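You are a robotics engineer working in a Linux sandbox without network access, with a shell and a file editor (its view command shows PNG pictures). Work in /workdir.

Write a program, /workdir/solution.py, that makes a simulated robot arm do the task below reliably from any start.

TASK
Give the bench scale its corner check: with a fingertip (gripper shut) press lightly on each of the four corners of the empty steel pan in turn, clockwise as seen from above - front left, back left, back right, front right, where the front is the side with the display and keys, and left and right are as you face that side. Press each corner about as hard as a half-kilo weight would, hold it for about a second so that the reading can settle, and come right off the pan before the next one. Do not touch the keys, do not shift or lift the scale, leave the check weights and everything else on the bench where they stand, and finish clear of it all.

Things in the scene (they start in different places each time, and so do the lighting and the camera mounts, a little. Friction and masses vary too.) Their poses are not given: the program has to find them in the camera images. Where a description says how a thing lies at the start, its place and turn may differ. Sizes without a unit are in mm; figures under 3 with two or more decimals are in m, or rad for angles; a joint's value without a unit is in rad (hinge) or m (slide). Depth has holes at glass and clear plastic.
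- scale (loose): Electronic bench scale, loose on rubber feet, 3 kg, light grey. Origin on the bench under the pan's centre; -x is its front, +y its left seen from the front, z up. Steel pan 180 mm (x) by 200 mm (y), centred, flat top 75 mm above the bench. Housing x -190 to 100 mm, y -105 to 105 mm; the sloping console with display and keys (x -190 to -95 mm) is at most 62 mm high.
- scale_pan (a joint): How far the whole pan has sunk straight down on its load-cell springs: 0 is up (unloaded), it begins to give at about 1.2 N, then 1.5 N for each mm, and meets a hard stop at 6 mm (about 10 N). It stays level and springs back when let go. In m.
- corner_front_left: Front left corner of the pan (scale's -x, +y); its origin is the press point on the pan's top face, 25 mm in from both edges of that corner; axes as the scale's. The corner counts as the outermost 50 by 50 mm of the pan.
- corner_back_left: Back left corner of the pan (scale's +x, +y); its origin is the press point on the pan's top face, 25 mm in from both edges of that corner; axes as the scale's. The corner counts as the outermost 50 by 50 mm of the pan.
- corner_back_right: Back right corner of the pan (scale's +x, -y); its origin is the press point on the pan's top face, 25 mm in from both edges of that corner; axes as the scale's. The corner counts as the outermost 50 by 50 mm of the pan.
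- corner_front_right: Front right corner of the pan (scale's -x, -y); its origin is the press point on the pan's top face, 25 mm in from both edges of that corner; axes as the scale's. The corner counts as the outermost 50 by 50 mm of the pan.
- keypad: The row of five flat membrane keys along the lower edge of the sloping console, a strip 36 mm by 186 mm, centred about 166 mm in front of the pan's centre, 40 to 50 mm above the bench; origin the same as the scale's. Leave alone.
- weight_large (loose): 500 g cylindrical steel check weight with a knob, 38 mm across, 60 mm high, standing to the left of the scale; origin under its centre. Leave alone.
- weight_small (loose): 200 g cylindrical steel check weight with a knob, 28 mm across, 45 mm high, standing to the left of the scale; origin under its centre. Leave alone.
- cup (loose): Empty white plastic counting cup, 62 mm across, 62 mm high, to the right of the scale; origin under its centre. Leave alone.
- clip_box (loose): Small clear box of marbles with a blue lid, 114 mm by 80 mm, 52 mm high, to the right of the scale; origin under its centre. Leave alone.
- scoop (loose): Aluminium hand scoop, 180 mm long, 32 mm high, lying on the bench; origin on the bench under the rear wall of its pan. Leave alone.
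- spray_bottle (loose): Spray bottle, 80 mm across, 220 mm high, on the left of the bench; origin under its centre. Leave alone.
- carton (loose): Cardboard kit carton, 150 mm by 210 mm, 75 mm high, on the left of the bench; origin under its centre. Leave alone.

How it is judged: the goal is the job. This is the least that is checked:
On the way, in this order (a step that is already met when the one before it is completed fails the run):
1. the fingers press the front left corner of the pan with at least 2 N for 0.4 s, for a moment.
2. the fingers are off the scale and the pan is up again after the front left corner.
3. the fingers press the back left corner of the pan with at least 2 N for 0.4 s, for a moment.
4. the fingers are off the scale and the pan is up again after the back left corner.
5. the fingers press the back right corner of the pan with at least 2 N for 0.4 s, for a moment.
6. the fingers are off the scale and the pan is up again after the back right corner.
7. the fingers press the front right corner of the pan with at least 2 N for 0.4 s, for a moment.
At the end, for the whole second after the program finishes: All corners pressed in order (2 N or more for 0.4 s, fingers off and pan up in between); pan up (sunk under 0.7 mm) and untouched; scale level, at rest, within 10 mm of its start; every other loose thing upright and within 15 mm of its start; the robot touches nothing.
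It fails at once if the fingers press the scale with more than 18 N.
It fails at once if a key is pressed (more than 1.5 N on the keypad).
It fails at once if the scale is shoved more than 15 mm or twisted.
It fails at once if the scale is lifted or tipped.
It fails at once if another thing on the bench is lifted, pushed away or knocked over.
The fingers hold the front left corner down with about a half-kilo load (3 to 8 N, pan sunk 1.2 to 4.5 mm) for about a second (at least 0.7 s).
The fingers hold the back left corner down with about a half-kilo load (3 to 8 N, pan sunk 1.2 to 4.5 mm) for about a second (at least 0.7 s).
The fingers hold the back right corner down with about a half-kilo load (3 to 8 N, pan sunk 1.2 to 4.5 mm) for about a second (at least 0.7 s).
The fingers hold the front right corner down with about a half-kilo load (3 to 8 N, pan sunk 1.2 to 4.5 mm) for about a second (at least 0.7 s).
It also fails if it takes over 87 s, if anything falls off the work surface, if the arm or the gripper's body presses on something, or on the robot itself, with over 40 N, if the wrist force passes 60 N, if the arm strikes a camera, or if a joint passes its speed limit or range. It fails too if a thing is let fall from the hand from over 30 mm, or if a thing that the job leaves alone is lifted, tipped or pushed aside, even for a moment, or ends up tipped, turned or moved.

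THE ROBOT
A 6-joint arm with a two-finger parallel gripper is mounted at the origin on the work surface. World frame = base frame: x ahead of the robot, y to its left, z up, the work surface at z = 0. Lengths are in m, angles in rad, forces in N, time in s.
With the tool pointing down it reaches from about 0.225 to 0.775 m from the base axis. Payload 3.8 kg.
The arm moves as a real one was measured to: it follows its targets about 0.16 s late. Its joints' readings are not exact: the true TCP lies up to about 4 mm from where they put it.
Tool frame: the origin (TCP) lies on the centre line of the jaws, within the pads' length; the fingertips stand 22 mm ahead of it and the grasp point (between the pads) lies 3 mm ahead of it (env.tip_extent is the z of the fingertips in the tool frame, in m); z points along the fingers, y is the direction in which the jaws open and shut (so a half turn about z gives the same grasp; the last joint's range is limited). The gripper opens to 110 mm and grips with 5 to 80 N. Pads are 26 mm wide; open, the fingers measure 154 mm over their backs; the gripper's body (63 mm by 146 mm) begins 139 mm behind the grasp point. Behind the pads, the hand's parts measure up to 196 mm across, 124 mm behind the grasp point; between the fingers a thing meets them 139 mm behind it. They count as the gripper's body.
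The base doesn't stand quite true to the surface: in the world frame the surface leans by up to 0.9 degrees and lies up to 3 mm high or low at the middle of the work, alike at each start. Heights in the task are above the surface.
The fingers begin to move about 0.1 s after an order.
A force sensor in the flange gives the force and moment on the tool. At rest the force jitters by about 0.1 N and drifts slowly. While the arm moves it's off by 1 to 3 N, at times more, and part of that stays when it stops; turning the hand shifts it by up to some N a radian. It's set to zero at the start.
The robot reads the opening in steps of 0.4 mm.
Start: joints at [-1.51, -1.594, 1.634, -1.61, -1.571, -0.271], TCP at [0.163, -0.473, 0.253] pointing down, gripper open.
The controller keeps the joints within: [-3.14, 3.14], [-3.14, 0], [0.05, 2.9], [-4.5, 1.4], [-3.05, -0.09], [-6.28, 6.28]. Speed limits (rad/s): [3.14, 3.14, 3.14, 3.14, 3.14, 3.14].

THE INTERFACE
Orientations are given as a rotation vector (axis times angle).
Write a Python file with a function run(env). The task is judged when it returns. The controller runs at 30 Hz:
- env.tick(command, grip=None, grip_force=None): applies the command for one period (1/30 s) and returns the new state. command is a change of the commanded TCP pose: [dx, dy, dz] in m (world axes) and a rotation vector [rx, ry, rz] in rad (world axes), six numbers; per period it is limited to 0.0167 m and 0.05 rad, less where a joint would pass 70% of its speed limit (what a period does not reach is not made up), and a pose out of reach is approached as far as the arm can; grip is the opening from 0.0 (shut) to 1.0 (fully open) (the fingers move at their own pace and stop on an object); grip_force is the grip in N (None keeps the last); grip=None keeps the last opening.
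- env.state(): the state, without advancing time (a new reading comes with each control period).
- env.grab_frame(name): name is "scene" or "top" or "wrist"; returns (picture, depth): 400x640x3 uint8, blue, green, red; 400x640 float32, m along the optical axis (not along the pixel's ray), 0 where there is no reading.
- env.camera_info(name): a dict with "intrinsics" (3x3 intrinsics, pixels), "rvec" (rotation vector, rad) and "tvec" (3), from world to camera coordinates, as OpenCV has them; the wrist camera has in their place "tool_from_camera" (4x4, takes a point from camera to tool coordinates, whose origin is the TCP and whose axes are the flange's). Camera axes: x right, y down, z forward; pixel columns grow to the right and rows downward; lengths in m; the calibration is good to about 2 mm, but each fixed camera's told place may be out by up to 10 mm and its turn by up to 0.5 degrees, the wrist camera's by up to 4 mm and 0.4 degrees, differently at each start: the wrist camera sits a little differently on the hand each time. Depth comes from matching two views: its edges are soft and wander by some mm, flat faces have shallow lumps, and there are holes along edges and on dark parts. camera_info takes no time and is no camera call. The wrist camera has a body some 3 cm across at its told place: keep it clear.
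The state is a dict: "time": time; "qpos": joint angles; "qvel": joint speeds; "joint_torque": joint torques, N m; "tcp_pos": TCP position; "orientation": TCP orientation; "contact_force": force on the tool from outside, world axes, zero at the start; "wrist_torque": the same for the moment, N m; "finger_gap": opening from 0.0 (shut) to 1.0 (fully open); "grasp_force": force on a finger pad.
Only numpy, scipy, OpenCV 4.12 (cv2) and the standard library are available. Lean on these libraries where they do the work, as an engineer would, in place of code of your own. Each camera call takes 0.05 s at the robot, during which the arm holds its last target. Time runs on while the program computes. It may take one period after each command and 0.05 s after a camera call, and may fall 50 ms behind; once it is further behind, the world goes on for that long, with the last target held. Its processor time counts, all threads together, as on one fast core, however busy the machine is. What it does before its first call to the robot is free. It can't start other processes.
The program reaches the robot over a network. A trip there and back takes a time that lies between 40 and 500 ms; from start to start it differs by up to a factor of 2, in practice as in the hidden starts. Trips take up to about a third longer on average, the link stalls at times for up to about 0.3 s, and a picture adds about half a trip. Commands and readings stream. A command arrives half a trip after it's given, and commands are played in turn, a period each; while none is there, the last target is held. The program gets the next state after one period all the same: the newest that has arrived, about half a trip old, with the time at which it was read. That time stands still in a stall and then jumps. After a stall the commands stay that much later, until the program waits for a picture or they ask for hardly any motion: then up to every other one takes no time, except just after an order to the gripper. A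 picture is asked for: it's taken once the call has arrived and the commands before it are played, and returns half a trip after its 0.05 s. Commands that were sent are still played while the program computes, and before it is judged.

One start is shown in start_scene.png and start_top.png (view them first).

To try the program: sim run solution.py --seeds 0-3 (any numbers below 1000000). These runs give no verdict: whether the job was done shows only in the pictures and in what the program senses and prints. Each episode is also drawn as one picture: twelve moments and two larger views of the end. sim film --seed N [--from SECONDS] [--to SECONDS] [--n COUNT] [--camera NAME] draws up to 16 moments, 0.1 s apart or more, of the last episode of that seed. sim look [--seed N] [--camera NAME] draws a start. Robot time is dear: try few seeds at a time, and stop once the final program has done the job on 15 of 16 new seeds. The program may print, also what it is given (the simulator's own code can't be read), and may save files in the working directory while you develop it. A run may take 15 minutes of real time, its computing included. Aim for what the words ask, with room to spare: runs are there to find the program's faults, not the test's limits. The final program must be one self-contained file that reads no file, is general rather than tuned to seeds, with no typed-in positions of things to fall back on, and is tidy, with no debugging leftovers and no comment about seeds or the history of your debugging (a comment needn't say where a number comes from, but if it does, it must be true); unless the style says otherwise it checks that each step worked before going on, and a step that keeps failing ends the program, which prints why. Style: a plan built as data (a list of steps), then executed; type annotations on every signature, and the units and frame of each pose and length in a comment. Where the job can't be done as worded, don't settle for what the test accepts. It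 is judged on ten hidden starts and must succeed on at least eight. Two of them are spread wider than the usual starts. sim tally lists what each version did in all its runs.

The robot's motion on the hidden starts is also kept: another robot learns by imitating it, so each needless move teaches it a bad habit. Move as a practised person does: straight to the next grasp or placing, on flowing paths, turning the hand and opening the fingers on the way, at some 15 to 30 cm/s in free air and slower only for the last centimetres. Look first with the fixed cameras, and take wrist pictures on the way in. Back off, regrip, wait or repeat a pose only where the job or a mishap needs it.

View /workdir/start_scene.png

View /workdir/start_top.png

```bash
cd /workdir; ls -la; sim --help; sim run --help; sim look --help; python3 --version
```

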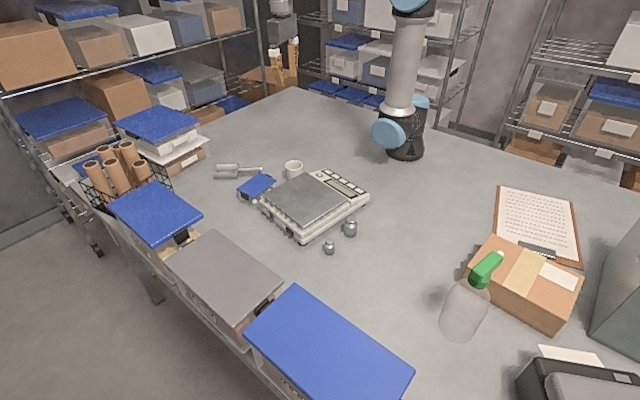

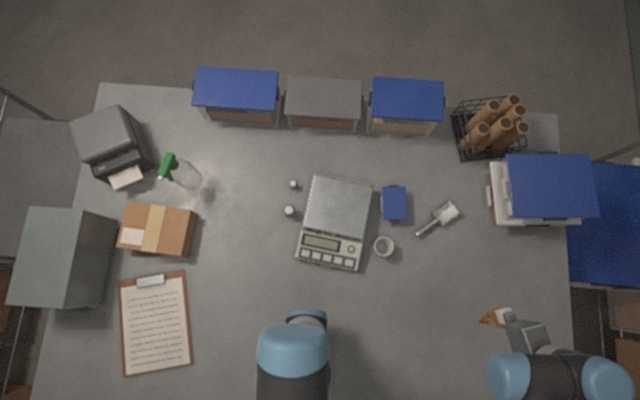

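```text
total 732
drwxr-xr-x  3 agent agent   4096 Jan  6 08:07 .
drwxr-xr-x 23 root  root    4096 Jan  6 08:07 ..
drwxr-xr-x  2 agent agent   4096 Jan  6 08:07 pics
-rw-r--r--  1 agent agent 397008 Jan  1  1970 start_scene.png
-rw-r--r--  1 agent agent 339384 Jan  1  1970 start_top.png
usage: sim [-h] {run,look,film,tally} ...

positional arguments:
  {run,look,film,tally}

options:
  -h, --help            show this help message and exit
usage: sim run [-h] [--seeds SEEDS] [--film] program

positional arguments:
  program

options:
  -h, --help     show this help message and exit
  --seeds SEEDS
  --film
usage: sim look [-h] [--seed SEED] [--camera CAMERA]

options:
  -h, --help       show this help message and exit
  --seed SEED
  --camera CAMERA
Python 3.13.15
```

```bash
cd /workdir; mkdir -p data; cat > cap.py <<'E'
import numpy as np, pickle, time
def run(env):
    d={'state':env.state(),'tip':env.tip_extent}
    for n in ('top','scene','wrist'):
        t=env.state()['time']
        d[n]=env.grab_frame(n); d[n+'_info']=env.camera_info(n)
        print(n,t,env.state()['time'],d[n+'_info'])
    print(d['state'],d['tip'], [a for a in dir(env) if not a.startswith('_')])
    pickle.dump(d,open('data/cap_%d.pkl'%(time.time_ns()),'wb'))
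E
sim run cap.py --seeds 0-3; ls data pics; python3 -c "import matplotlib; print(matplotlib.__version__)"
```

```text
seed 0: ran (2.11 s)
  peaks (forces smoothed over 0.04 s; joint_speed as a share of its limit): {'wrist_N': 0.02, 'joint_speed': 0.0}
  printed:
    top 0.0 0.1833 {'intrinsics': array([[357.14871735,   0.        , 318.32598482],
           [  0.        , 357.14871735, 203.99360764],
           [  0.        ,   0.        ,   1.        ]]), 'rvec': array([ 2.08026638, -2.14352655,  0.20657235]), 'tvec': array([-0.01147624,  0.53716751,  1.10657133])}
    scene 0.1833 0.475 {'intrinsics': array([[328.28197555,   0.        , 314.20185019],
           [  0.        , 328.28197555, 195.95679185],
           [  0.        ,   0.        ,   1.        ]]), 'rvec': array([ 1.05686482,  2.36184793, -1.04371068]), 'tvec': array([ 0.34741234, -0.19982347,  1.30306527])}
    wrist 0.475 0.7167 {'intrinsics': array([[424.4305442 ,   0.        , 318.51871956],
           [  0.        , 424.4305442 , 194.27231644],
           [  0.        ,   0.        ,   1.        ]]), 'tool_from_camera': array([[-6.18206334e-04,  9.75801872e-01,  2.18655722e-01,
            -7.02609067e-02],
           [-9.99999557e-01, -4.47898893e-04, -8.28450683e-04,
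             1.72482813e-02],
           [-7.10468072e-04, -2.18656137e-01,  9.75801716e-01,
            -1.99631035e-01],
           [ 0.00000000e+00,  0.00000000e+00,  0.00000000e+00,
             1.00000000e+00]])}
    {'time': 0.0, 'qpos': array([-1.51032 , -1.594308,  1.633836, -1.610292, -1.5708  , -0.271356]), 'qvel': array([ 6.25903627e-04, -7.16323218e-05, -3.40103819e-04, -7.05267822e-04,
           -3.07095385e-05, -1.43739883e-04]), 'joint_torque': array([-1.23562453e-01, -2.30993409e+01, -2.45782931e+01, -2.82680655e+00,
            2.45601455e-03,  2.54182077e-03]), 'tcp_pos': array([ 0.16286706, -0.47271252,  0.25308836]), 'orientation': array([-1.82403763e+00, -2.55780091e+00, -3.58574249e-05]), 'contact_force': array([0., 0., 0.]), 'wrist_torque': array([-3.48337114e-05, -4.90121448e-04,  2.96479561e-04]), 'grasp_force': 0.0, 'finger_gap': 0.9984705882352942} 0.022 ['MotionError', 'camera_info', 'grab_frame', 'state', 'tick', 'tip_extent']
seed 1: ran (2.23 s)
  peaks (forces smoothed over 0.04 s; joint_speed as a share of its limit): {'wrist_N': 0.02, 'joint_speed': 0.0}
  printed:
    top 0.0 0.2167 {'intrinsics': array([[357.14871735,   0.        , 318.32598482],
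           [  0.        , 357.14871735, 203.99360764],
           [  0.        ,   0.        ,   1.        ]]), 'rvec': array([ 2.05863374, -2.14829537,  0.20589644]), 'tvec': array([0.01483032, 0.5275455 , 1.12430297])}
    scene 0.2167 0.5333 {'intrinsics': array([[328.28197555,   0.        , 314.20185019],
           [  0.        , 328.28197555, 195.95679185],
           [  0.        ,   0.        ,   1.        ]]), 'rvec': array([ 1.09045554,  2.3291432 , -1.04658315]), 'tvec': array([ 0.33253397, -0.21968129,  1.27777184])}
    wrist 0.5333 0.825 {'intrinsics': array([[424.4305442 ,   0.        , 318.51871956],
           [  0.        , 424.4305442 , 194.27231644],
           [  0.        ,   0.        ,   1.        ]]), 'tool_from_camera': array([[-6.18206334e-04,  9.75801872e-01,  2.18655722e-01,
            -7.02605526e-02],
           [-9.99999557e-01, -4.47898893e-04, -8.28450683e-04,
             1.72467081e-02],
           [-7.10468072e-04, -2.18656137e-01,  9.75801716e-01,
            -1.99637386e-01],
           [ 0.00000000e+00,  0.00000000e+00,  0.00000000e+00,
             1.00000000e+00]])}
    {'time': 0.0, 'qpos': array([-1.510296, -1.594284,  1.6338  , -1.610316, -1.570788, -0.271284]), 'qvel': array([ 8.55844733e-05,  3.09254999e-04, -2.24863058e-04, -4.12597550e-04,
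            1.47283001e-03,  5.38018807e-04]), 'joint_torque': array([-1.22187418e-01, -2.31076557e+01, -2.45751548e+01, -2.82586489e+00,
            9.46289146e-03,  5.91028265e-03]), 'tcp_pos': array([ 0.16288356, -0.47273022,  0.2530969 ]), 'orientation': array([1.82410737e+00, 2.55776885e+00, 3.73801677e-06]), 'contact_force': array([0., 0., 0.]), 'wrist_torque': array([0.00568079, 0.00378697, 0.00214058]), 'grasp_force': 0.0, 'finger_gap': 0.9984705882352942} 0.022 ['MotionError', 'camera_info', 'grab_frame', 'state', 'tick', 'tip_extent']
seed 2: ran (2.56 s)
  peaks (forces smoothed over 0.04 s; joint_speed as a share of its limit): {'wrist_N': 0.02, 'joint_speed': 0.0}
  printed:
    top 0.0 0.3083 {'intrinsics': array([[357.14871735,   0.        , 318.32598482],
           [  0.        , 357.14871735, 203.99360764],
           [  0.        ,   0.        ,   1.        ]]), 'rvec': array([ 1.99495243, -2.22695022,  0.22621536]), 'tvec': array([0.03468818, 0.54043857, 1.13206443])}
    scene 0.3083 0.7167 {'intrinsics': array([[328.28197555,   0.        , 314.20185019],
           [  0.        , 328.28197555, 195.95679185],
           [  0.        ,   0.        ,   1.        ]]), 'rvec': array([ 1.07806556,  2.35477238, -1.07944363]), 'tvec': array([ 0.36634205, -0.21554222,  1.30380444])}
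    wrist 0.7167 1.0833 {'intrinsics': array([[424.4305442 ,   0.        , 318.51871956],
           [  0.        , 424.4305442 , 194.27231644],
           [  0.        ,   0.        ,   1.        ]]), 'tool_from_camera': array([[-6.18206334e-04,  9.75801872e-01,  2.18655722e-01,
            -7.02522940e-02],
           [-9.99999557e-01, -4.47898893e-04, -8.28450683e-04,
             1.72355706e-02],
           [-7.10468072e-04, -2.18656137e-01,  9.75801716e-01,
            -1.99648862e-01],
           [ 0.00000000e+00,  0.00000000e+00,  0.00000000e+00,
             1.00000000e+00]])}
    {'time': 0.0, 'qpos': array([-1.51026 , -1.594284,  1.633824, -1.610292, -1.570824, -0.27126 ]), 'qvel': array([-1.18521195e-05, -1.78578039e-04,  9.39226283e-04, -9.81672310e-05,
            1.09423201e-03, -7.18267533e-04]), 'joint_torque': array([-1.23539675e-01, -2.31132450e+01, -2.45785409e+01, -2.82693296e+00,
            3.03137315e-03, -4.56205111e-03]), 'tcp_pos': array([ 0.16288815, -0.47270938,  0.2530827 ]), 'orientation': array([-1.82406845e+00, -2.55774674e+00, -2.68048942e-05]), 'contact_force': array([0., 0., 0.]), 'wrist_torque': array([-8.72065146e-05,  8.25294135e-04,  6.22348903e-04]), 'grasp_force': 0.0, 'finger_gap': 0.9984705882352942} 0.022 ['MotionError', 'camera_info', 'grab_frame', 'state', 'tick', 'tip_extent']
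seed 3: ran (2.5 s)
  peaks (forces smoothed over 0.04 s; joint_speed as a share of its limit): {'wrist_N': 0.02, 'joint_speed': 0.0}
  printed:
    top 0.0 0.2667 {'intrinsics': array([[357.14871735,   0.        , 318.32598482],
           [  0.        , 357.14871735, 203.99360764],
           [  0.        ,   0.        ,   1.        ]]), 'rvec': array([ 2.14710415, -2.09989276,  0.17252553]), 'tvec': array([-0.01498779,  0.51651978,  1.14705577])}
    scene 0.2667 0.7083 {'intrinsics': array([[328.28197555,   0.        , 314.20185019],
           [  0.        , 328.28197555, 195.95679185],
           [  0.        ,   0.        ,   1.        ]]), 'rvec': array([ 1.07889006,  2.35271636, -1.06505761]), 'tvec': array([ 0.36607033, -0.21465451,  1.30008842])}
    wrist 0.7083 1.1 {'intrinsics': array([[424.4305442 ,   0.        , 318.51871956],
           [  0.        , 424.4305442 , 194.27231644],
           [  0.        ,   0.        ,   1.        ]]), 'tool_from_camera': array([[-6.18206334e-04,  9.75801872e-01,  2.18655722e-01,
            -7.02575240e-02],
           [-9.99999557e-01, -4.47898893e-04, -8.28450683e-04,
             1.72440436e-02],
           [-7.10468072e-04, -2.18656137e-01,  9.75801716e-01,
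            -1.99634249e-01],
           [ 0.00000000e+00,  0.00000000e+00,  0.00000000e+00,
             1.00000000e+00]])}
    {'time': 0.0, 'qpos': array([-1.510284, -1.594296,  1.6338  , -1.610292, -1.570752, -0.271296]), 'qvel': array([-1.40527910e-04,  5.61911623e-04,  5.27864722e-04,  5.73677214e-05,
            4.66435635e-04, -5.34780074e-04]), 'joint_torque': array([-1.28846754e-01, -2.31226357e+01, -2.45799694e+01, -2.81981915e+00,
            6.02355152e-03, -9.03837123e-04]), 'tcp_pos': array([ 0.16290017, -0.47271884,  0.25310028]), 'orientation': array([1.82406481e+00, 2.55777409e+00, 5.39520367e-05]), 'contact_force': array([0., 0., 0.]), 'wrist_torque': array([-0.00447217,  0.00070046,  0.00340925]), 'grasp_force': 0.0, 'finger_gap': 0.9984705882352942} 0.022 ['MotionError', 'camera_info', 'grab_frame', 'state', 'tick', 'tip_extent']
4 run
data:
cap_1799222868992718086.pkl
cap_1799222869013700817.pkl
cap_1799222869050684893.pkl
cap_1799222869085849815.pkl

pics:
Traceback (most recent call last):
  File "<string>", line 1, in <module>
    import matplotlib; print(matplotlib.__version__)
    ^^^^^^^^^^^^^^^^^
ModuleNotFoundError: No module named 'matplotlib'
```

```bash
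cd /workdir; cat > view.py <<'E'
import numpy as np, pickle, glob, cv2
rows=[]
for f in sorted(glob.glob('data/cap_*')):
    d=pickle.load(open(f,'rb')); row=[]
    for n in ('top','scene'):
        im,z=d[n]; I=d[n+'_info']; K=I['intrinsics']; R=cv2.Rodrigues(I['rvec'])[0]
        v,u=np.mgrid[:400,:640]
        P=(np.stack([(u-K[0,2])/K[0,0]*z,(v-K[1,2])/K[1,1]*z,z],-1)-I['tvec'])@R
        print(n,-R.T@I['tvec'])
        h=cv2.applyColorMap(np.clip((P[...,2]+.02)/.14*255,0,255).astype('u1'),cv2.COLORMAP_TURBO); h[z==0]=0
        sl=np.s_[140:310,240:440] if n=='top' else np.s_[120:290,210:410]
        row+=[cv2.resize(x[sl],None,fx=2,fy=2,interpolation=cv2.INTER_NEAREST) for x in (im,h)]
    rows.append(np.hstack(row))
cv2.imwrite('pics/v.png',np.vstack(rows))
cv2.imwrite('pics/w.png',d['wrist'][0])
E
python3 view.py
```

View /workdir/pics/v.png

View /workdir/pics/w.png

```text
top [ 0.30379681 -0.03200031  1.19158056]
scene [1.06579895 0.45937258 0.71529945]
top [ 0.28134621 -0.02004915  1.20955517]
scene [1.07031686 0.43943687 0.67294624]
top [ 0.30884784 -0.02162805  1.21938488]
scene [1.0843485  0.45433702 0.69862733]
top [ 0.29628356 -0.00507878  1.21944137]
scene [1.08382292 0.46888545 0.69716947]
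```

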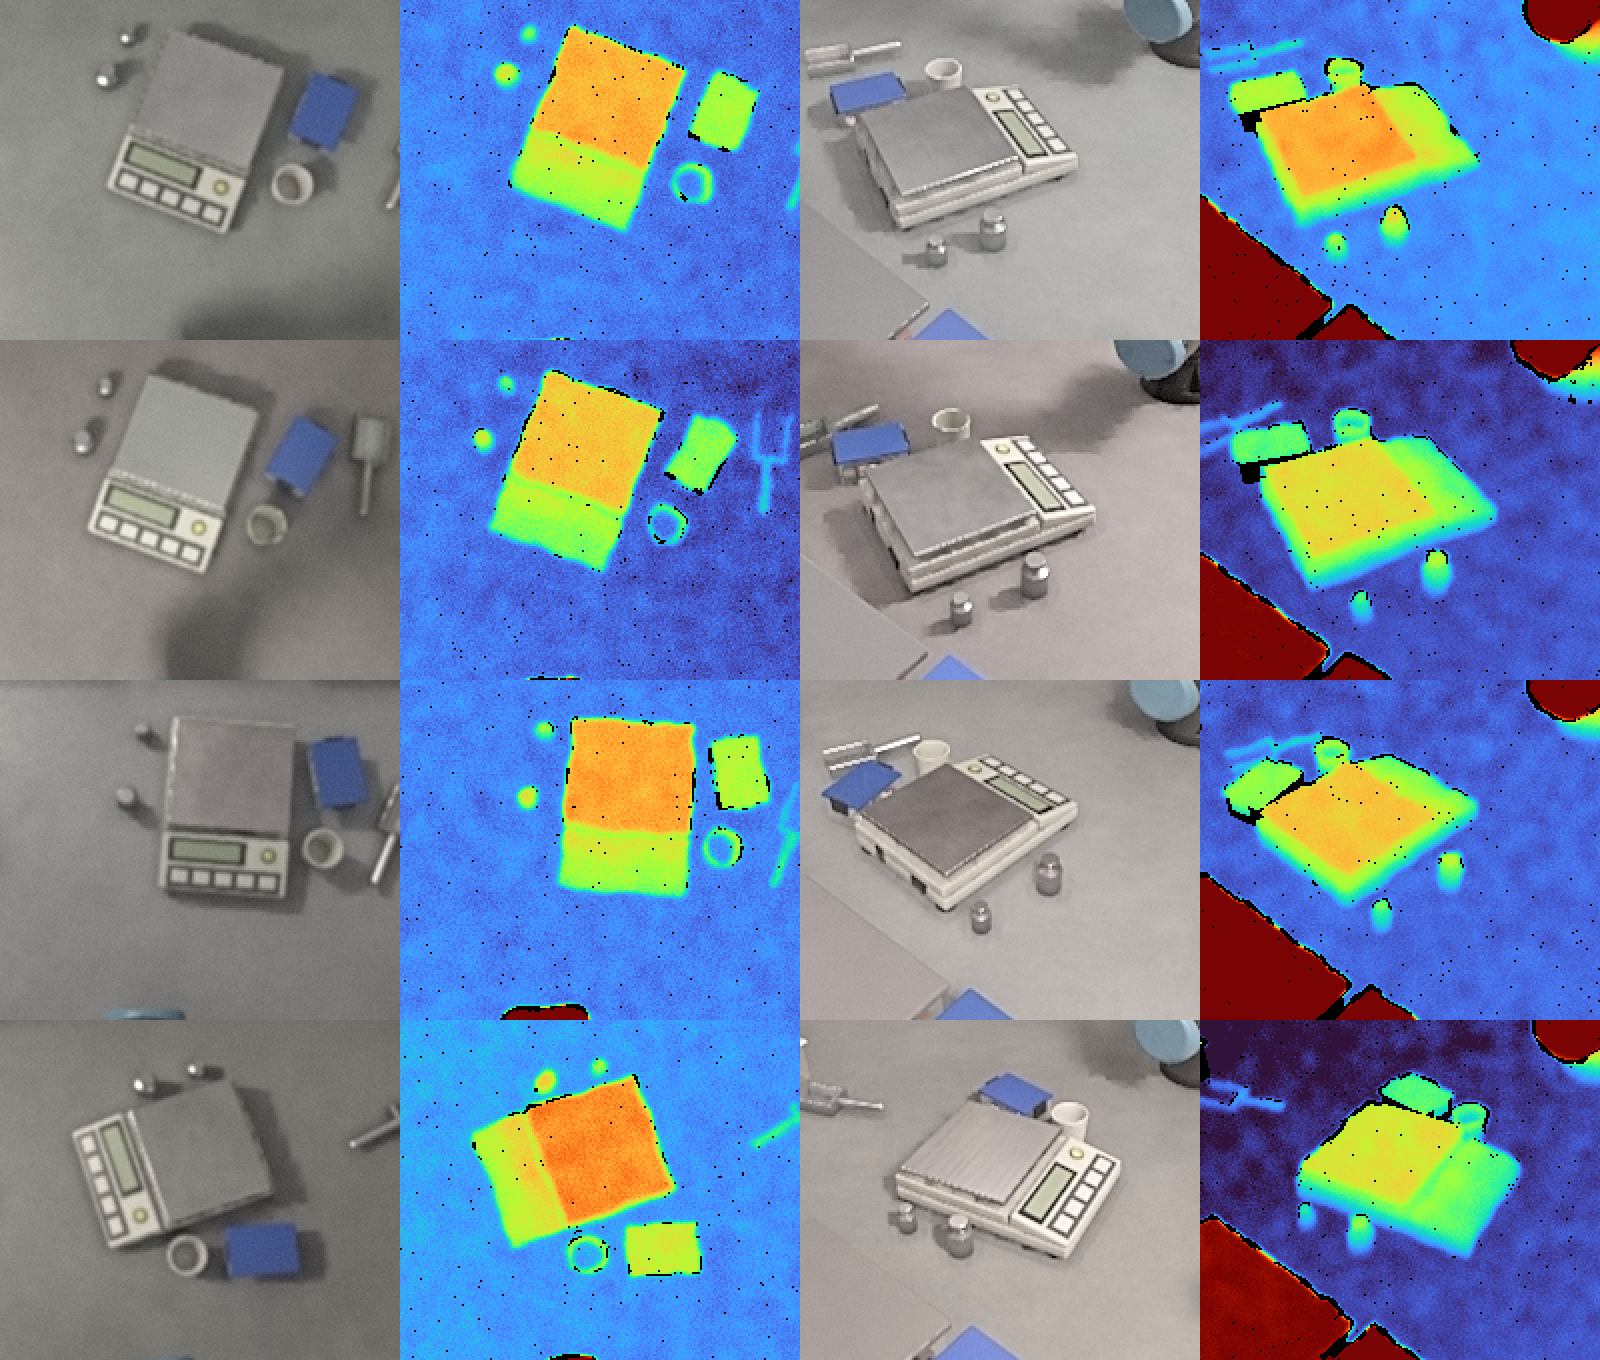

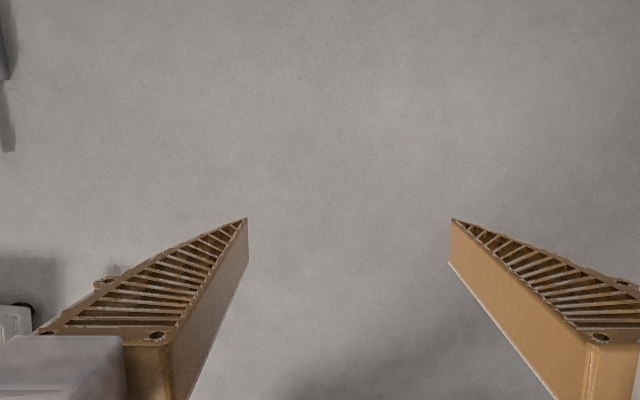

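```bash
cd /workdir; cat > percep.py <<'E'
from __future__ import annotations

from dataclasses import dataclass, replace
from typing import Any, Callable

import cv2
import numpy as np
from scipy.optimize import least_squares
from scipy.spatial.transform import Rotation

Array = np.ndarray

PAN_HALF = np.array([0.090, 0.100])
PAN_HEIGHT = 0.075
CONSOLE_X = (-0.180, -0.105)
CONSOLE_HEIGHTS = (0.030, 0.068)
REACH = (0.225, 0.775)

class StepFailed(Exception):
    pass

@dataclass(frozen=True)
class Pan:
    centre: Array
    yaw: float
    slope: Array

    def to_local(self, xy: Array) -> Array:
        return (xy - self.centre[:2]) @ turn(self.yaw)

    def top_at(self, xy: Array) -> Array:
        return self.centre[2] + (xy - self.centre[:2]) @ self.slope

    def point(self, local: Array) -> Array:
        xy = self.centre[:2] + turn(self.yaw) @ local
        return np.append(xy, self.top_at(xy))

def turn(angle: float) -> Array:
    return Rotation.from_euler("z", angle).as_matrix()[:2, :2]

def point_cloud(depth, intrinsics, rotation, origin):
    rows, cols = np.indices(depth.shape)
    rays = np.dstack([cols, rows, np.ones_like(rows)]) @ (rotation @ np.linalg.inv(intrinsics)).T
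    smooth = cv2.medianBlur(depth, 5)
    return origin + rays * np.where(smooth > 0, smooth, np.nan)[..., None]

def fit_plane(points, bands):
    design = np.column_stack([points[:, :2], np.ones(len(points))])
    plane = np.array([0.0, 0.0, np.median(points[:, 2])])
    for band in bands:
        near = np.abs(points[:, 2] - design @ plane) < band
        plane = np.linalg.lstsq(design[near], points[near, 2], rcond=None)[0]
    return plane

def find_pan(cloud):
    sample = cloud[::4, ::4].reshape(-1, 3)
    sample = sample[(np.abs(sample[:, 2]) < 0.04) & (np.linalg.norm(sample[:, :2], axis=1) < REACH[1])]
    bench = fit_plane(sample, (0.02, 0.01, 0.005))
    height = cloud[..., 2] - cloud[..., :2] @ bench[:2] - bench[2]
    level = (np.abs(height - PAN_HEIGHT - 0.002) < 0.009).astype(np.uint8)
    level = cv2.morphologyEx(level, cv2.MORPH_OPEN, np.ones((5, 5), np.uint8))
    count, labels, stats, _ = cv2.connectedComponentsWithStats(level)
    xy, h = cloud[::2, ::2, :2].reshape(-1, 2), height[::2, ::2].ravel()
    best=None
    for label in range(1,count):
        if stats[label, cv2.CC_STAT_AREA] < 400: continue
        centre, size, angle = cv2.minAreaRect(cloud[labels == label][:, :2].astype(np.float32))
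        centre=np.array(centre)
        near = np.linalg.norm(xy-centre,axis=1)<0.22
        for q in range(4):
            pan = Pan(np.append(centre, centre@bench[:2]+bench[2]+PAN_HEIGHT), np.radians(angle)+q*np.pi/2, bench[:2])
            x,y = pan.to_local(xy[near]).T
            con = h[near][(x>CONSOLE_X[0])&(x<CONSOLE_X[1])&(np.abs(y)<0.09)]
            sc = np.mean((con>CONSOLE_HEIGHTS[0])&(con<CONSOLE_HEIGHTS[1])) if len(con) else 0
            if sc>.3: print('   ',np.round(centre,4),np.round(size,3),round(np.degrees(pan.yaw)%360,1),round(sc,2),np.median(height[labels==label]).round(4))
    print('  bench',bench.round(4))
    return height
E
cat > t1.py <<'E'
from percep import *
import pickle,glob,time
for f in sorted(glob.glob('data/cap_*')):
    d=pickle.load(open(f,'rb'))
    for n in ('scene','top'):
        I=d[n+'_info'];R=cv2.Rodrigues(I['rvec'])[0]
        t=time.process_time();print(n)
        c=point_cloud(d[n][1],I['intrinsics'],R.T,-R.T@I['tvec']); h=find_pan(c); print('  t',time.process_time()-t)
im=cv2.applyColorMap(np.clip(np.nan_to_num(h)/.4*255,0,255).astype('u1'),cv2.COLORMAP_TURBO)
im=cv2.resize(im,None,fx=2,fy=2)
for v in range(60,400,40):
  for u in range(40,640,50):
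    if h[v,u]>.03: cv2.putText(im,'%.2f,%.2f'%tuple(c[v,u,:2]),(2*u-35,2*v),0,.4,(255,255,255));cv2.putText(im,'h%.2f'%h[v,u],(2*u-25,2*v+14),0,.4,(255,255,255))
cv2.imwrite('pics/v.png',im)
E
python3 t1.py
```

View /workdir/pics/v.png

```text
scene
    [ 0.5621 -0.1184] [0.21  0.184] 66.0 0.97 0.0745
    [ 0.5621 -0.1184] [0.21  0.184] 336.0 1.0 0.0745
  bench [-0.0071  0.014   0.008 ]
  t 0.049619397999999926
top
    [ 0.5834 -0.1121] [0.196 0.177] 68.3 0.31 0.0741
    [ 0.5834 -0.1121] [0.196 0.177] 338.3 1.0 0.0741
  bench [-0.0032  0.0102  0.004 ]
  t 0.030847853999999897
scene
    [ 0.5773 -0.0743] [0.21  0.181] 67.5 0.98 0.075
    [ 0.5773 -0.0743] [0.21  0.181] 247.5 0.32 0.075
    [ 0.5773 -0.0743] [0.21  0.181] 337.5 1.0 0.075
  bench [ 0.0004  0.012  -0.0093]
  t 0.037606731999999976
top
    [ 0.5755 -0.0586] [0.205 0.188] 338.0 1.0 0.0739
  bench [-0.0032  0.0163 -0.0005]
  t 0.02060055500000013
scene
    [ 0.5624 -0.1183] [0.202 0.193] 86.3 0.96 0.0746
    [ 0.5624 -0.1183] [0.202 0.193] 356.3 1.0 0.0746
  bench [ 0.0012  0.0049 -0.0039]
  t 0.030533114000000028
top
    [ 0.5702 -0.1232] [0.211 0.178] 86.7 0.45 0.0747
    [ 0.5702 -0.1232] [0.211 0.178] 356.7 1.0 0.0747
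  bench [-0.0022  0.0023  0.0044]
  t 0.01965484399999995
scene
    [ 0.5104 -0.0904] [0.207 0.185] 14.5 1.0 0.0748
    [ 0.5104 -0.0904] [0.207 0.185] 284.5 1.0 0.0748
  bench [-0.001   0.0154 -0.0109]
  t 0.029558996000000004
top
    [ 0.5324 -0.0928] [0.204 0.186] 12.1 0.36 0.0742
    [ 0.5324 -0.0928] [0.204 0.186] 282.1 1.0 0.0742
  bench [0.0029 0.01   0.0077]
  t 0.019380012000000058
```

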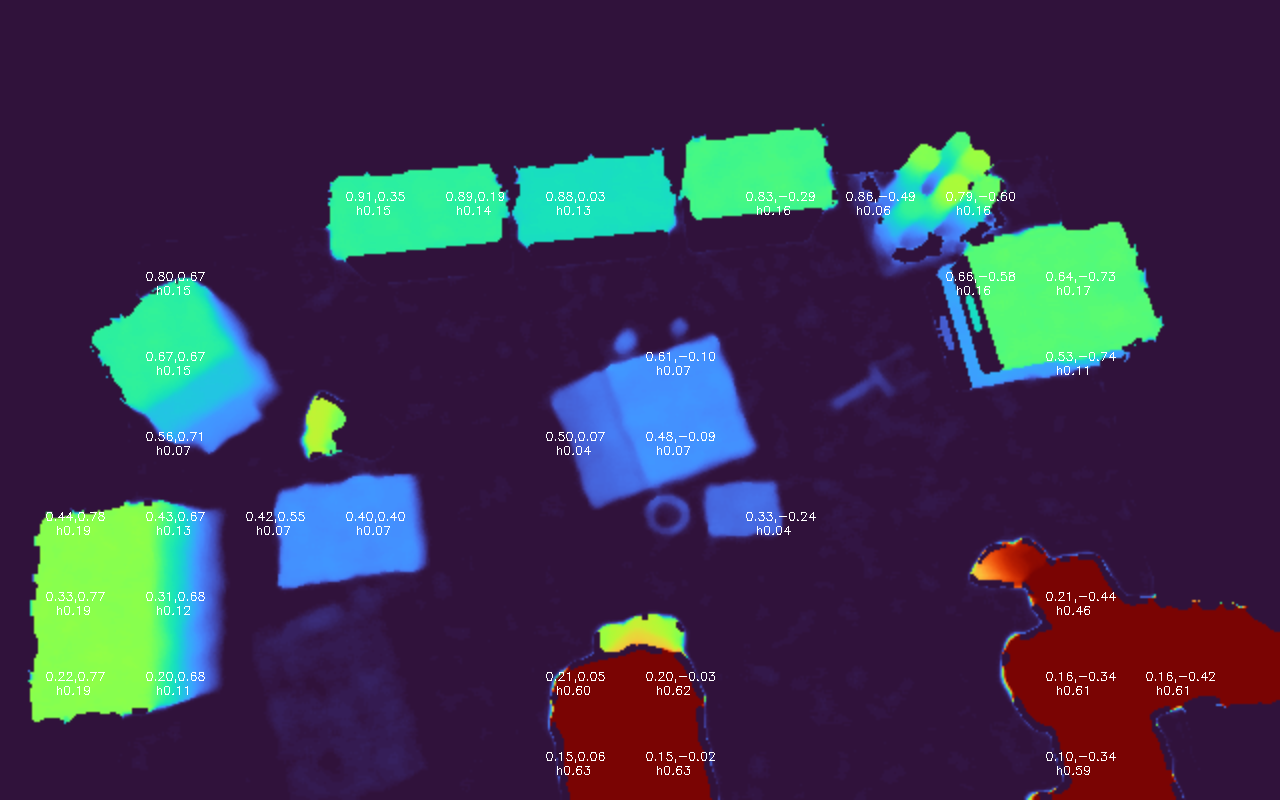

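```bash
cd /workdir; python3 - <<'E'
s=open('percep.py').read()
s=s[:s.index('def find_pan')]+'''
def find_pan(cloud):
    sample = cloud[::4, ::4].reshape(-1, 3)
    sample = sample[(np.abs(sample[:, 2]) < 0.04) & (np.linalg.norm(sample[:, :2], axis=1) < REACH[1])]
    bench = fit_plane(sample, (0.02, 0.01, 0.005))
    height = cloud[..., 2] - cloud[..., :2] @ bench[:2] - bench[2]
    level = (np.abs(height - PAN_HEIGHT - 0.002) < 0.009).astype(np.uint8)
    level = cv2.morphologyEx(level, cv2.MORPH_OPEN, np.ones((5, 5), np.uint8))
    count, labels, stats, _ = cv2.connectedComponentsWithStats(level)
    xy, h = cloud[::2, ::2, :2].reshape(-1, 2), height[::2, ::2].ravel()
    best=(0,None)
    for label in range(1,count):
        if stats[label, cv2.CC_STAT_AREA] < 400: continue
        centre, size, angle = cv2.minAreaRect(cloud[labels == label][:, :2].astype(np.float32))
        centre=np.array(centre)
        near = np.linalg.norm(xy-centre,axis=1)<0.22
        for q in range(4):
            pan = Pan(np.append(centre, centre@bench[:2]+bench[2]+PAN_HEIGHT), np.radians(angle)+q*np.pi/2, bench[:2])
            x,y = pan.to_local(xy[near]).T
            con = h[near][(x>CONSOLE_X[0])&(x<CONSOLE_X[1])&(np.abs(y)<0.09)]
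            sc = np.sum((con>CONSOLE_HEIGHTS[0])&(con<CONSOLE_HEIGHTS[1])) if len(con) else 0
            if sc>best[0] and min(size)>.165 and max(size)<.23: best=(sc,pan)
    return best[1]

import pickle,time
def run(env):
    log=[]; D={}
    st=env.state(); cmd=st['tcp_pos'].copy(); rot=Rotation.from_rotvec(st['orientation'])
    def tick(p,r=None,tag=''):
        nonlocal cmd,rot
        r=rot if r is None else r
        s=env.tick(np.r_[p-cmd,(r*rot.inv()).as_rotvec()],grip=0.0); cmd=p.copy(); rot=r
        log.append((tag,cmd.copy(),s)); return s
    def move(p,T,r=None,lift=0,tag='mv'):
        p0=cmd.copy(); r0=rot; w=np.zeros(3) if r is None else (r*r0.inv()).as_rotvec(); n=int(T*30)
        for i in range(1,n+1):
            u=i/n; s=u*u*(3-2*u)
            if lift:
                a=p0+[0,0,lift]; b=p+[0,0,lift]
                q=(1-s)**3*p0+3*s*(1-s)**2*a+3*s*s*(1-s)*b+s**3*p
            else: q=p0+s*(p-p0)
            tick(q,Rotation.from_rotvec(w*s)*r0,tag)
    def wait(n,tag='wait'):
        for _ in range(n): s=tick(cmd,tag=tag)
        return s
    I=env.camera_info('top'); R=cv2.Rodrigues(I['rvec'])[0]
    D['top']=env.grab_frame('top'); D['top_info']=I
    pan=find_pan(point_cloud(D['top'][1],I['intrinsics'],R.T,-R.T@I['tvec'])); D['pan']=(pan.centre,pan.yaw,pan.slope)
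    x=rot.apply([1,0,0]); y0=np.arctan2(x[1],x[0]); y=y0+(pan.yaw+np.pi/4-y0+np.pi/4)%(np.pi/2)-np.pi/4
    r=Rotation.from_euler('z',y)*Rotation.from_euler('x',np.pi)
    move(pan.centre+[0,0,0.12+.022]+r.apply([0.04,0,0]),2.6,r)
    I=env.camera_info('wrist'); D['wrist_info']=I; D['w']=[]
    for k in range(3):
        s0=env.state(); fr=env.grab_frame('wrist'); s=env.state(); D['w'].append((fr,s0,s,cmd.copy()))
    Rt=Rotation.from_rotvec(s['orientation']).as_matrix(); T=I['tool_from_camera']
    c=point_cloud(fr[1],I['intrinsics'],Rt@T[:3,:3],Rt@T[:3,3]+s['tcp_pos']).reshape(-1,3)[::7]
    c=c[np.abs(c[:,2]-pan.centre[2])<.02]; c=c[(np.abs(pan.to_local(c[:,:2]))<.06).all(1)]
    pl=fit_plane(c,(.01,.004)); print(pan,pl, pan.centre[:2]@pl[:2]+pl[2])
    pan=replace(pan,centre=np.append(pan.centre[:2],pan.centre[:2]@pl[:2]+pl[2]),slope=pl[:2]); D['pan2']=(pan.centre,pan.yaw,pan.slope)
    for k,(a,b) in enumerate([(-1,1),(1,1),(1,-1),(-1,-1)]):
        p=pan.point(np.array([a*.06,b*.07]))+[0,0,.022]
        move(p+[0,0,.010],1.2,lift=.035)
        s=wait(25 if k<2 else 0+1,'hover%d'%k); v=[.003,.008,.003,.008][k]
        f0=None; n=0
        while cmd[2]>p[2]-.010:
            s=tick(cmd-[0,0,v/30],tag='down%d'%k); n+=1
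            if k<2 and f0 is None: f0=s['contact_force'][2]
            if k>=2 and n==15: f0=s['contact_force'][2]
            if f0 is not None and s['contact_force'][2]-f0>(4.5 if v<.005 else 2.5): break
        wait(40,'hold%d'%k)
        if k==1:
            move(cmd+[0,0,.008],2,tag='up'); wait(20)
    move(cmd+[0,0,.08],.7); wait(20)
    D['log']=log
    pickle.dump(D,open('data/probe_%d.pkl'%time.time_ns(),'wb'))
'''
open('probe.py','w').write(s)
E
sim run probe.py --seeds 0-2
cat > plot.py <<'E'
import numpy as np,pickle,glob,cv2,sys
def panel(t,ys,lo,hi,step,W=1800,H=260,t0=None,t1=None):
    im=np.full((H,W,3),255,'u1'); t0=t[0] if t0 is None else t0;t1=t1 or t[-1]
    Y=lambda y:(H-(np.clip(y,lo-1,hi+1)-lo)/(hi-lo)*H); X=lambda x:(x-t0)/(t1-t0)*W
    for g in np.arange(np.ceil(lo/step)*step,hi,step):
        cv2.line(im,(0,int(Y(g))),(W,int(Y(g))),(220,)*3);cv2.putText(im,'%g'%g,(0,int(Y(g))),0,.4,(0,0,0))
    for g in range(int(t0),int(t1)+1):
        cv2.line(im,(int(X(g)),0),(int(X(g)),H),(220,)*3);cv2.putText(im,'%g'%g,(int(X(g)),H-3),0,.4,(0,0,0))
    for y,c in zip(ys,[(255,0,0),(0,0,255),(0,160,0),(0,160,220)]):
        cv2.polylines(im,[np.c_[X(t),Y(y)].astype('i4')],False,c,1,cv2.LINE_AA)
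    return im
if __name__=='__main__':
  out=[]
  for f in sorted(glob.glob('data/probe_*')):
    D=pickle.load(open(f,'rb')); L=D['log']
    t=np.array([s['time'] for _,_,s in L]); F=np.array([s['contact_force'] for _,_,s in L]); P=np.array([s['tcp_pos'] for _,_,s in L]); C=np.array([c for _,c,_ in L])
    c,_,sl=D['pan2']; h=lambda P:(P[:,2]-.022-c[2]-(P[:,:2]-c[:2])@sl)*1e3
    out+=[panel(t,[F[:,2],F[:,0],F[:,1]],-4,9,1),panel(t,[h(P),h(C)],-10,14,2,H=200)]
    for fr,s0,s,cm in D['w']: print(s0['time'],s['time'],(s['tcp_pos']-cm).round(4),np.abs(s['qvel']).max().round(4),s['finger_gap'])
  cv2.imwrite('pics/v.png',np.vstack(out))
E
python3 plot.py
```

View /workdir/pics/v.png

```text
seed 0: ran (36.03 s)
  peaks (forces smoothed over 0.04 s; joint_speed as a share of its limit): {'wrist_N': 7.58, 'joint_speed': 0.23}
  printed:
    Pan(centre=array([ 0.5834322 , -0.11205475,  0.07591455]), yaw=np.float64(5.904512695468146), slope=array([-0.00324814,  0.01018883])) [0.00693885 0.00807466 0.07307401] 0.07621755330244993
seed 1: ran (36.04 s)
  peaks (forces smoothed over 0.04 s; joint_speed as a share of its limit): {'wrist_N': 6.82, 'joint_speed': 0.26}
  printed:
    Pan(centre=array([ 0.57549179, -0.05858988,  0.07173532]), yaw=np.float64(5.899607818530493), slope=array([-0.00321775,  0.01626699])) [0.00345992 0.00665542 0.07498186] 0.07658307417961246
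seed 2: ran (34.63 s)
  peaks (forces smoothed over 0.04 s; joint_speed as a share of its limit): {'wrist_N': 7.22, 'joint_speed': 0.23}
  printed:
    Pan(centre=array([ 0.53244615, -0.09281665,  0.08336008]), yaw=np.float64(4.923193410616945), slope=array([0.00290956, 0.01000693])) [0.00108346 0.00171375 0.07359346] 0.07401127618299376
seed 0 drawn, picture: /workdir/pics/film_7_0.png
seed 1 drawn, picture: /workdir/pics/film_7_1.png
seed 2 drawn, picture: /workdir/pics/film_7_2.png
3 run
2.9083 3.35 [-0.0007 -0.0008  0.0001] 0.0257 0.0033393665158371042
3.35 3.775 [-0. -0.  0.] 0.0011 0.0033393665158371042
3.775 4.25 [-0.  0.  0.] 0.0007 0.0033393665158371042
2.8 3.1083 [-0.0011 -0.0011  0.0001] 0.0312 0.0033393665158371042
3.1083 3.35 [-0.     -0.0001  0.    ] 0.0023 0.0033393665158371042
3.35 3.6 [ 0. -0.  0.] 0.0007 0.0033393665158371042
2.8083 3.1417 [-0.0012 -0.0013  0.0001] 0.0376 0.0033393665158371042
3.1417 3.4417 [-0. -0. -0.] 0.0014 0.0033393665158371042
3.4417 3.7667 [-0.  0. -0.] 0.001 0.0033393665158371042
```

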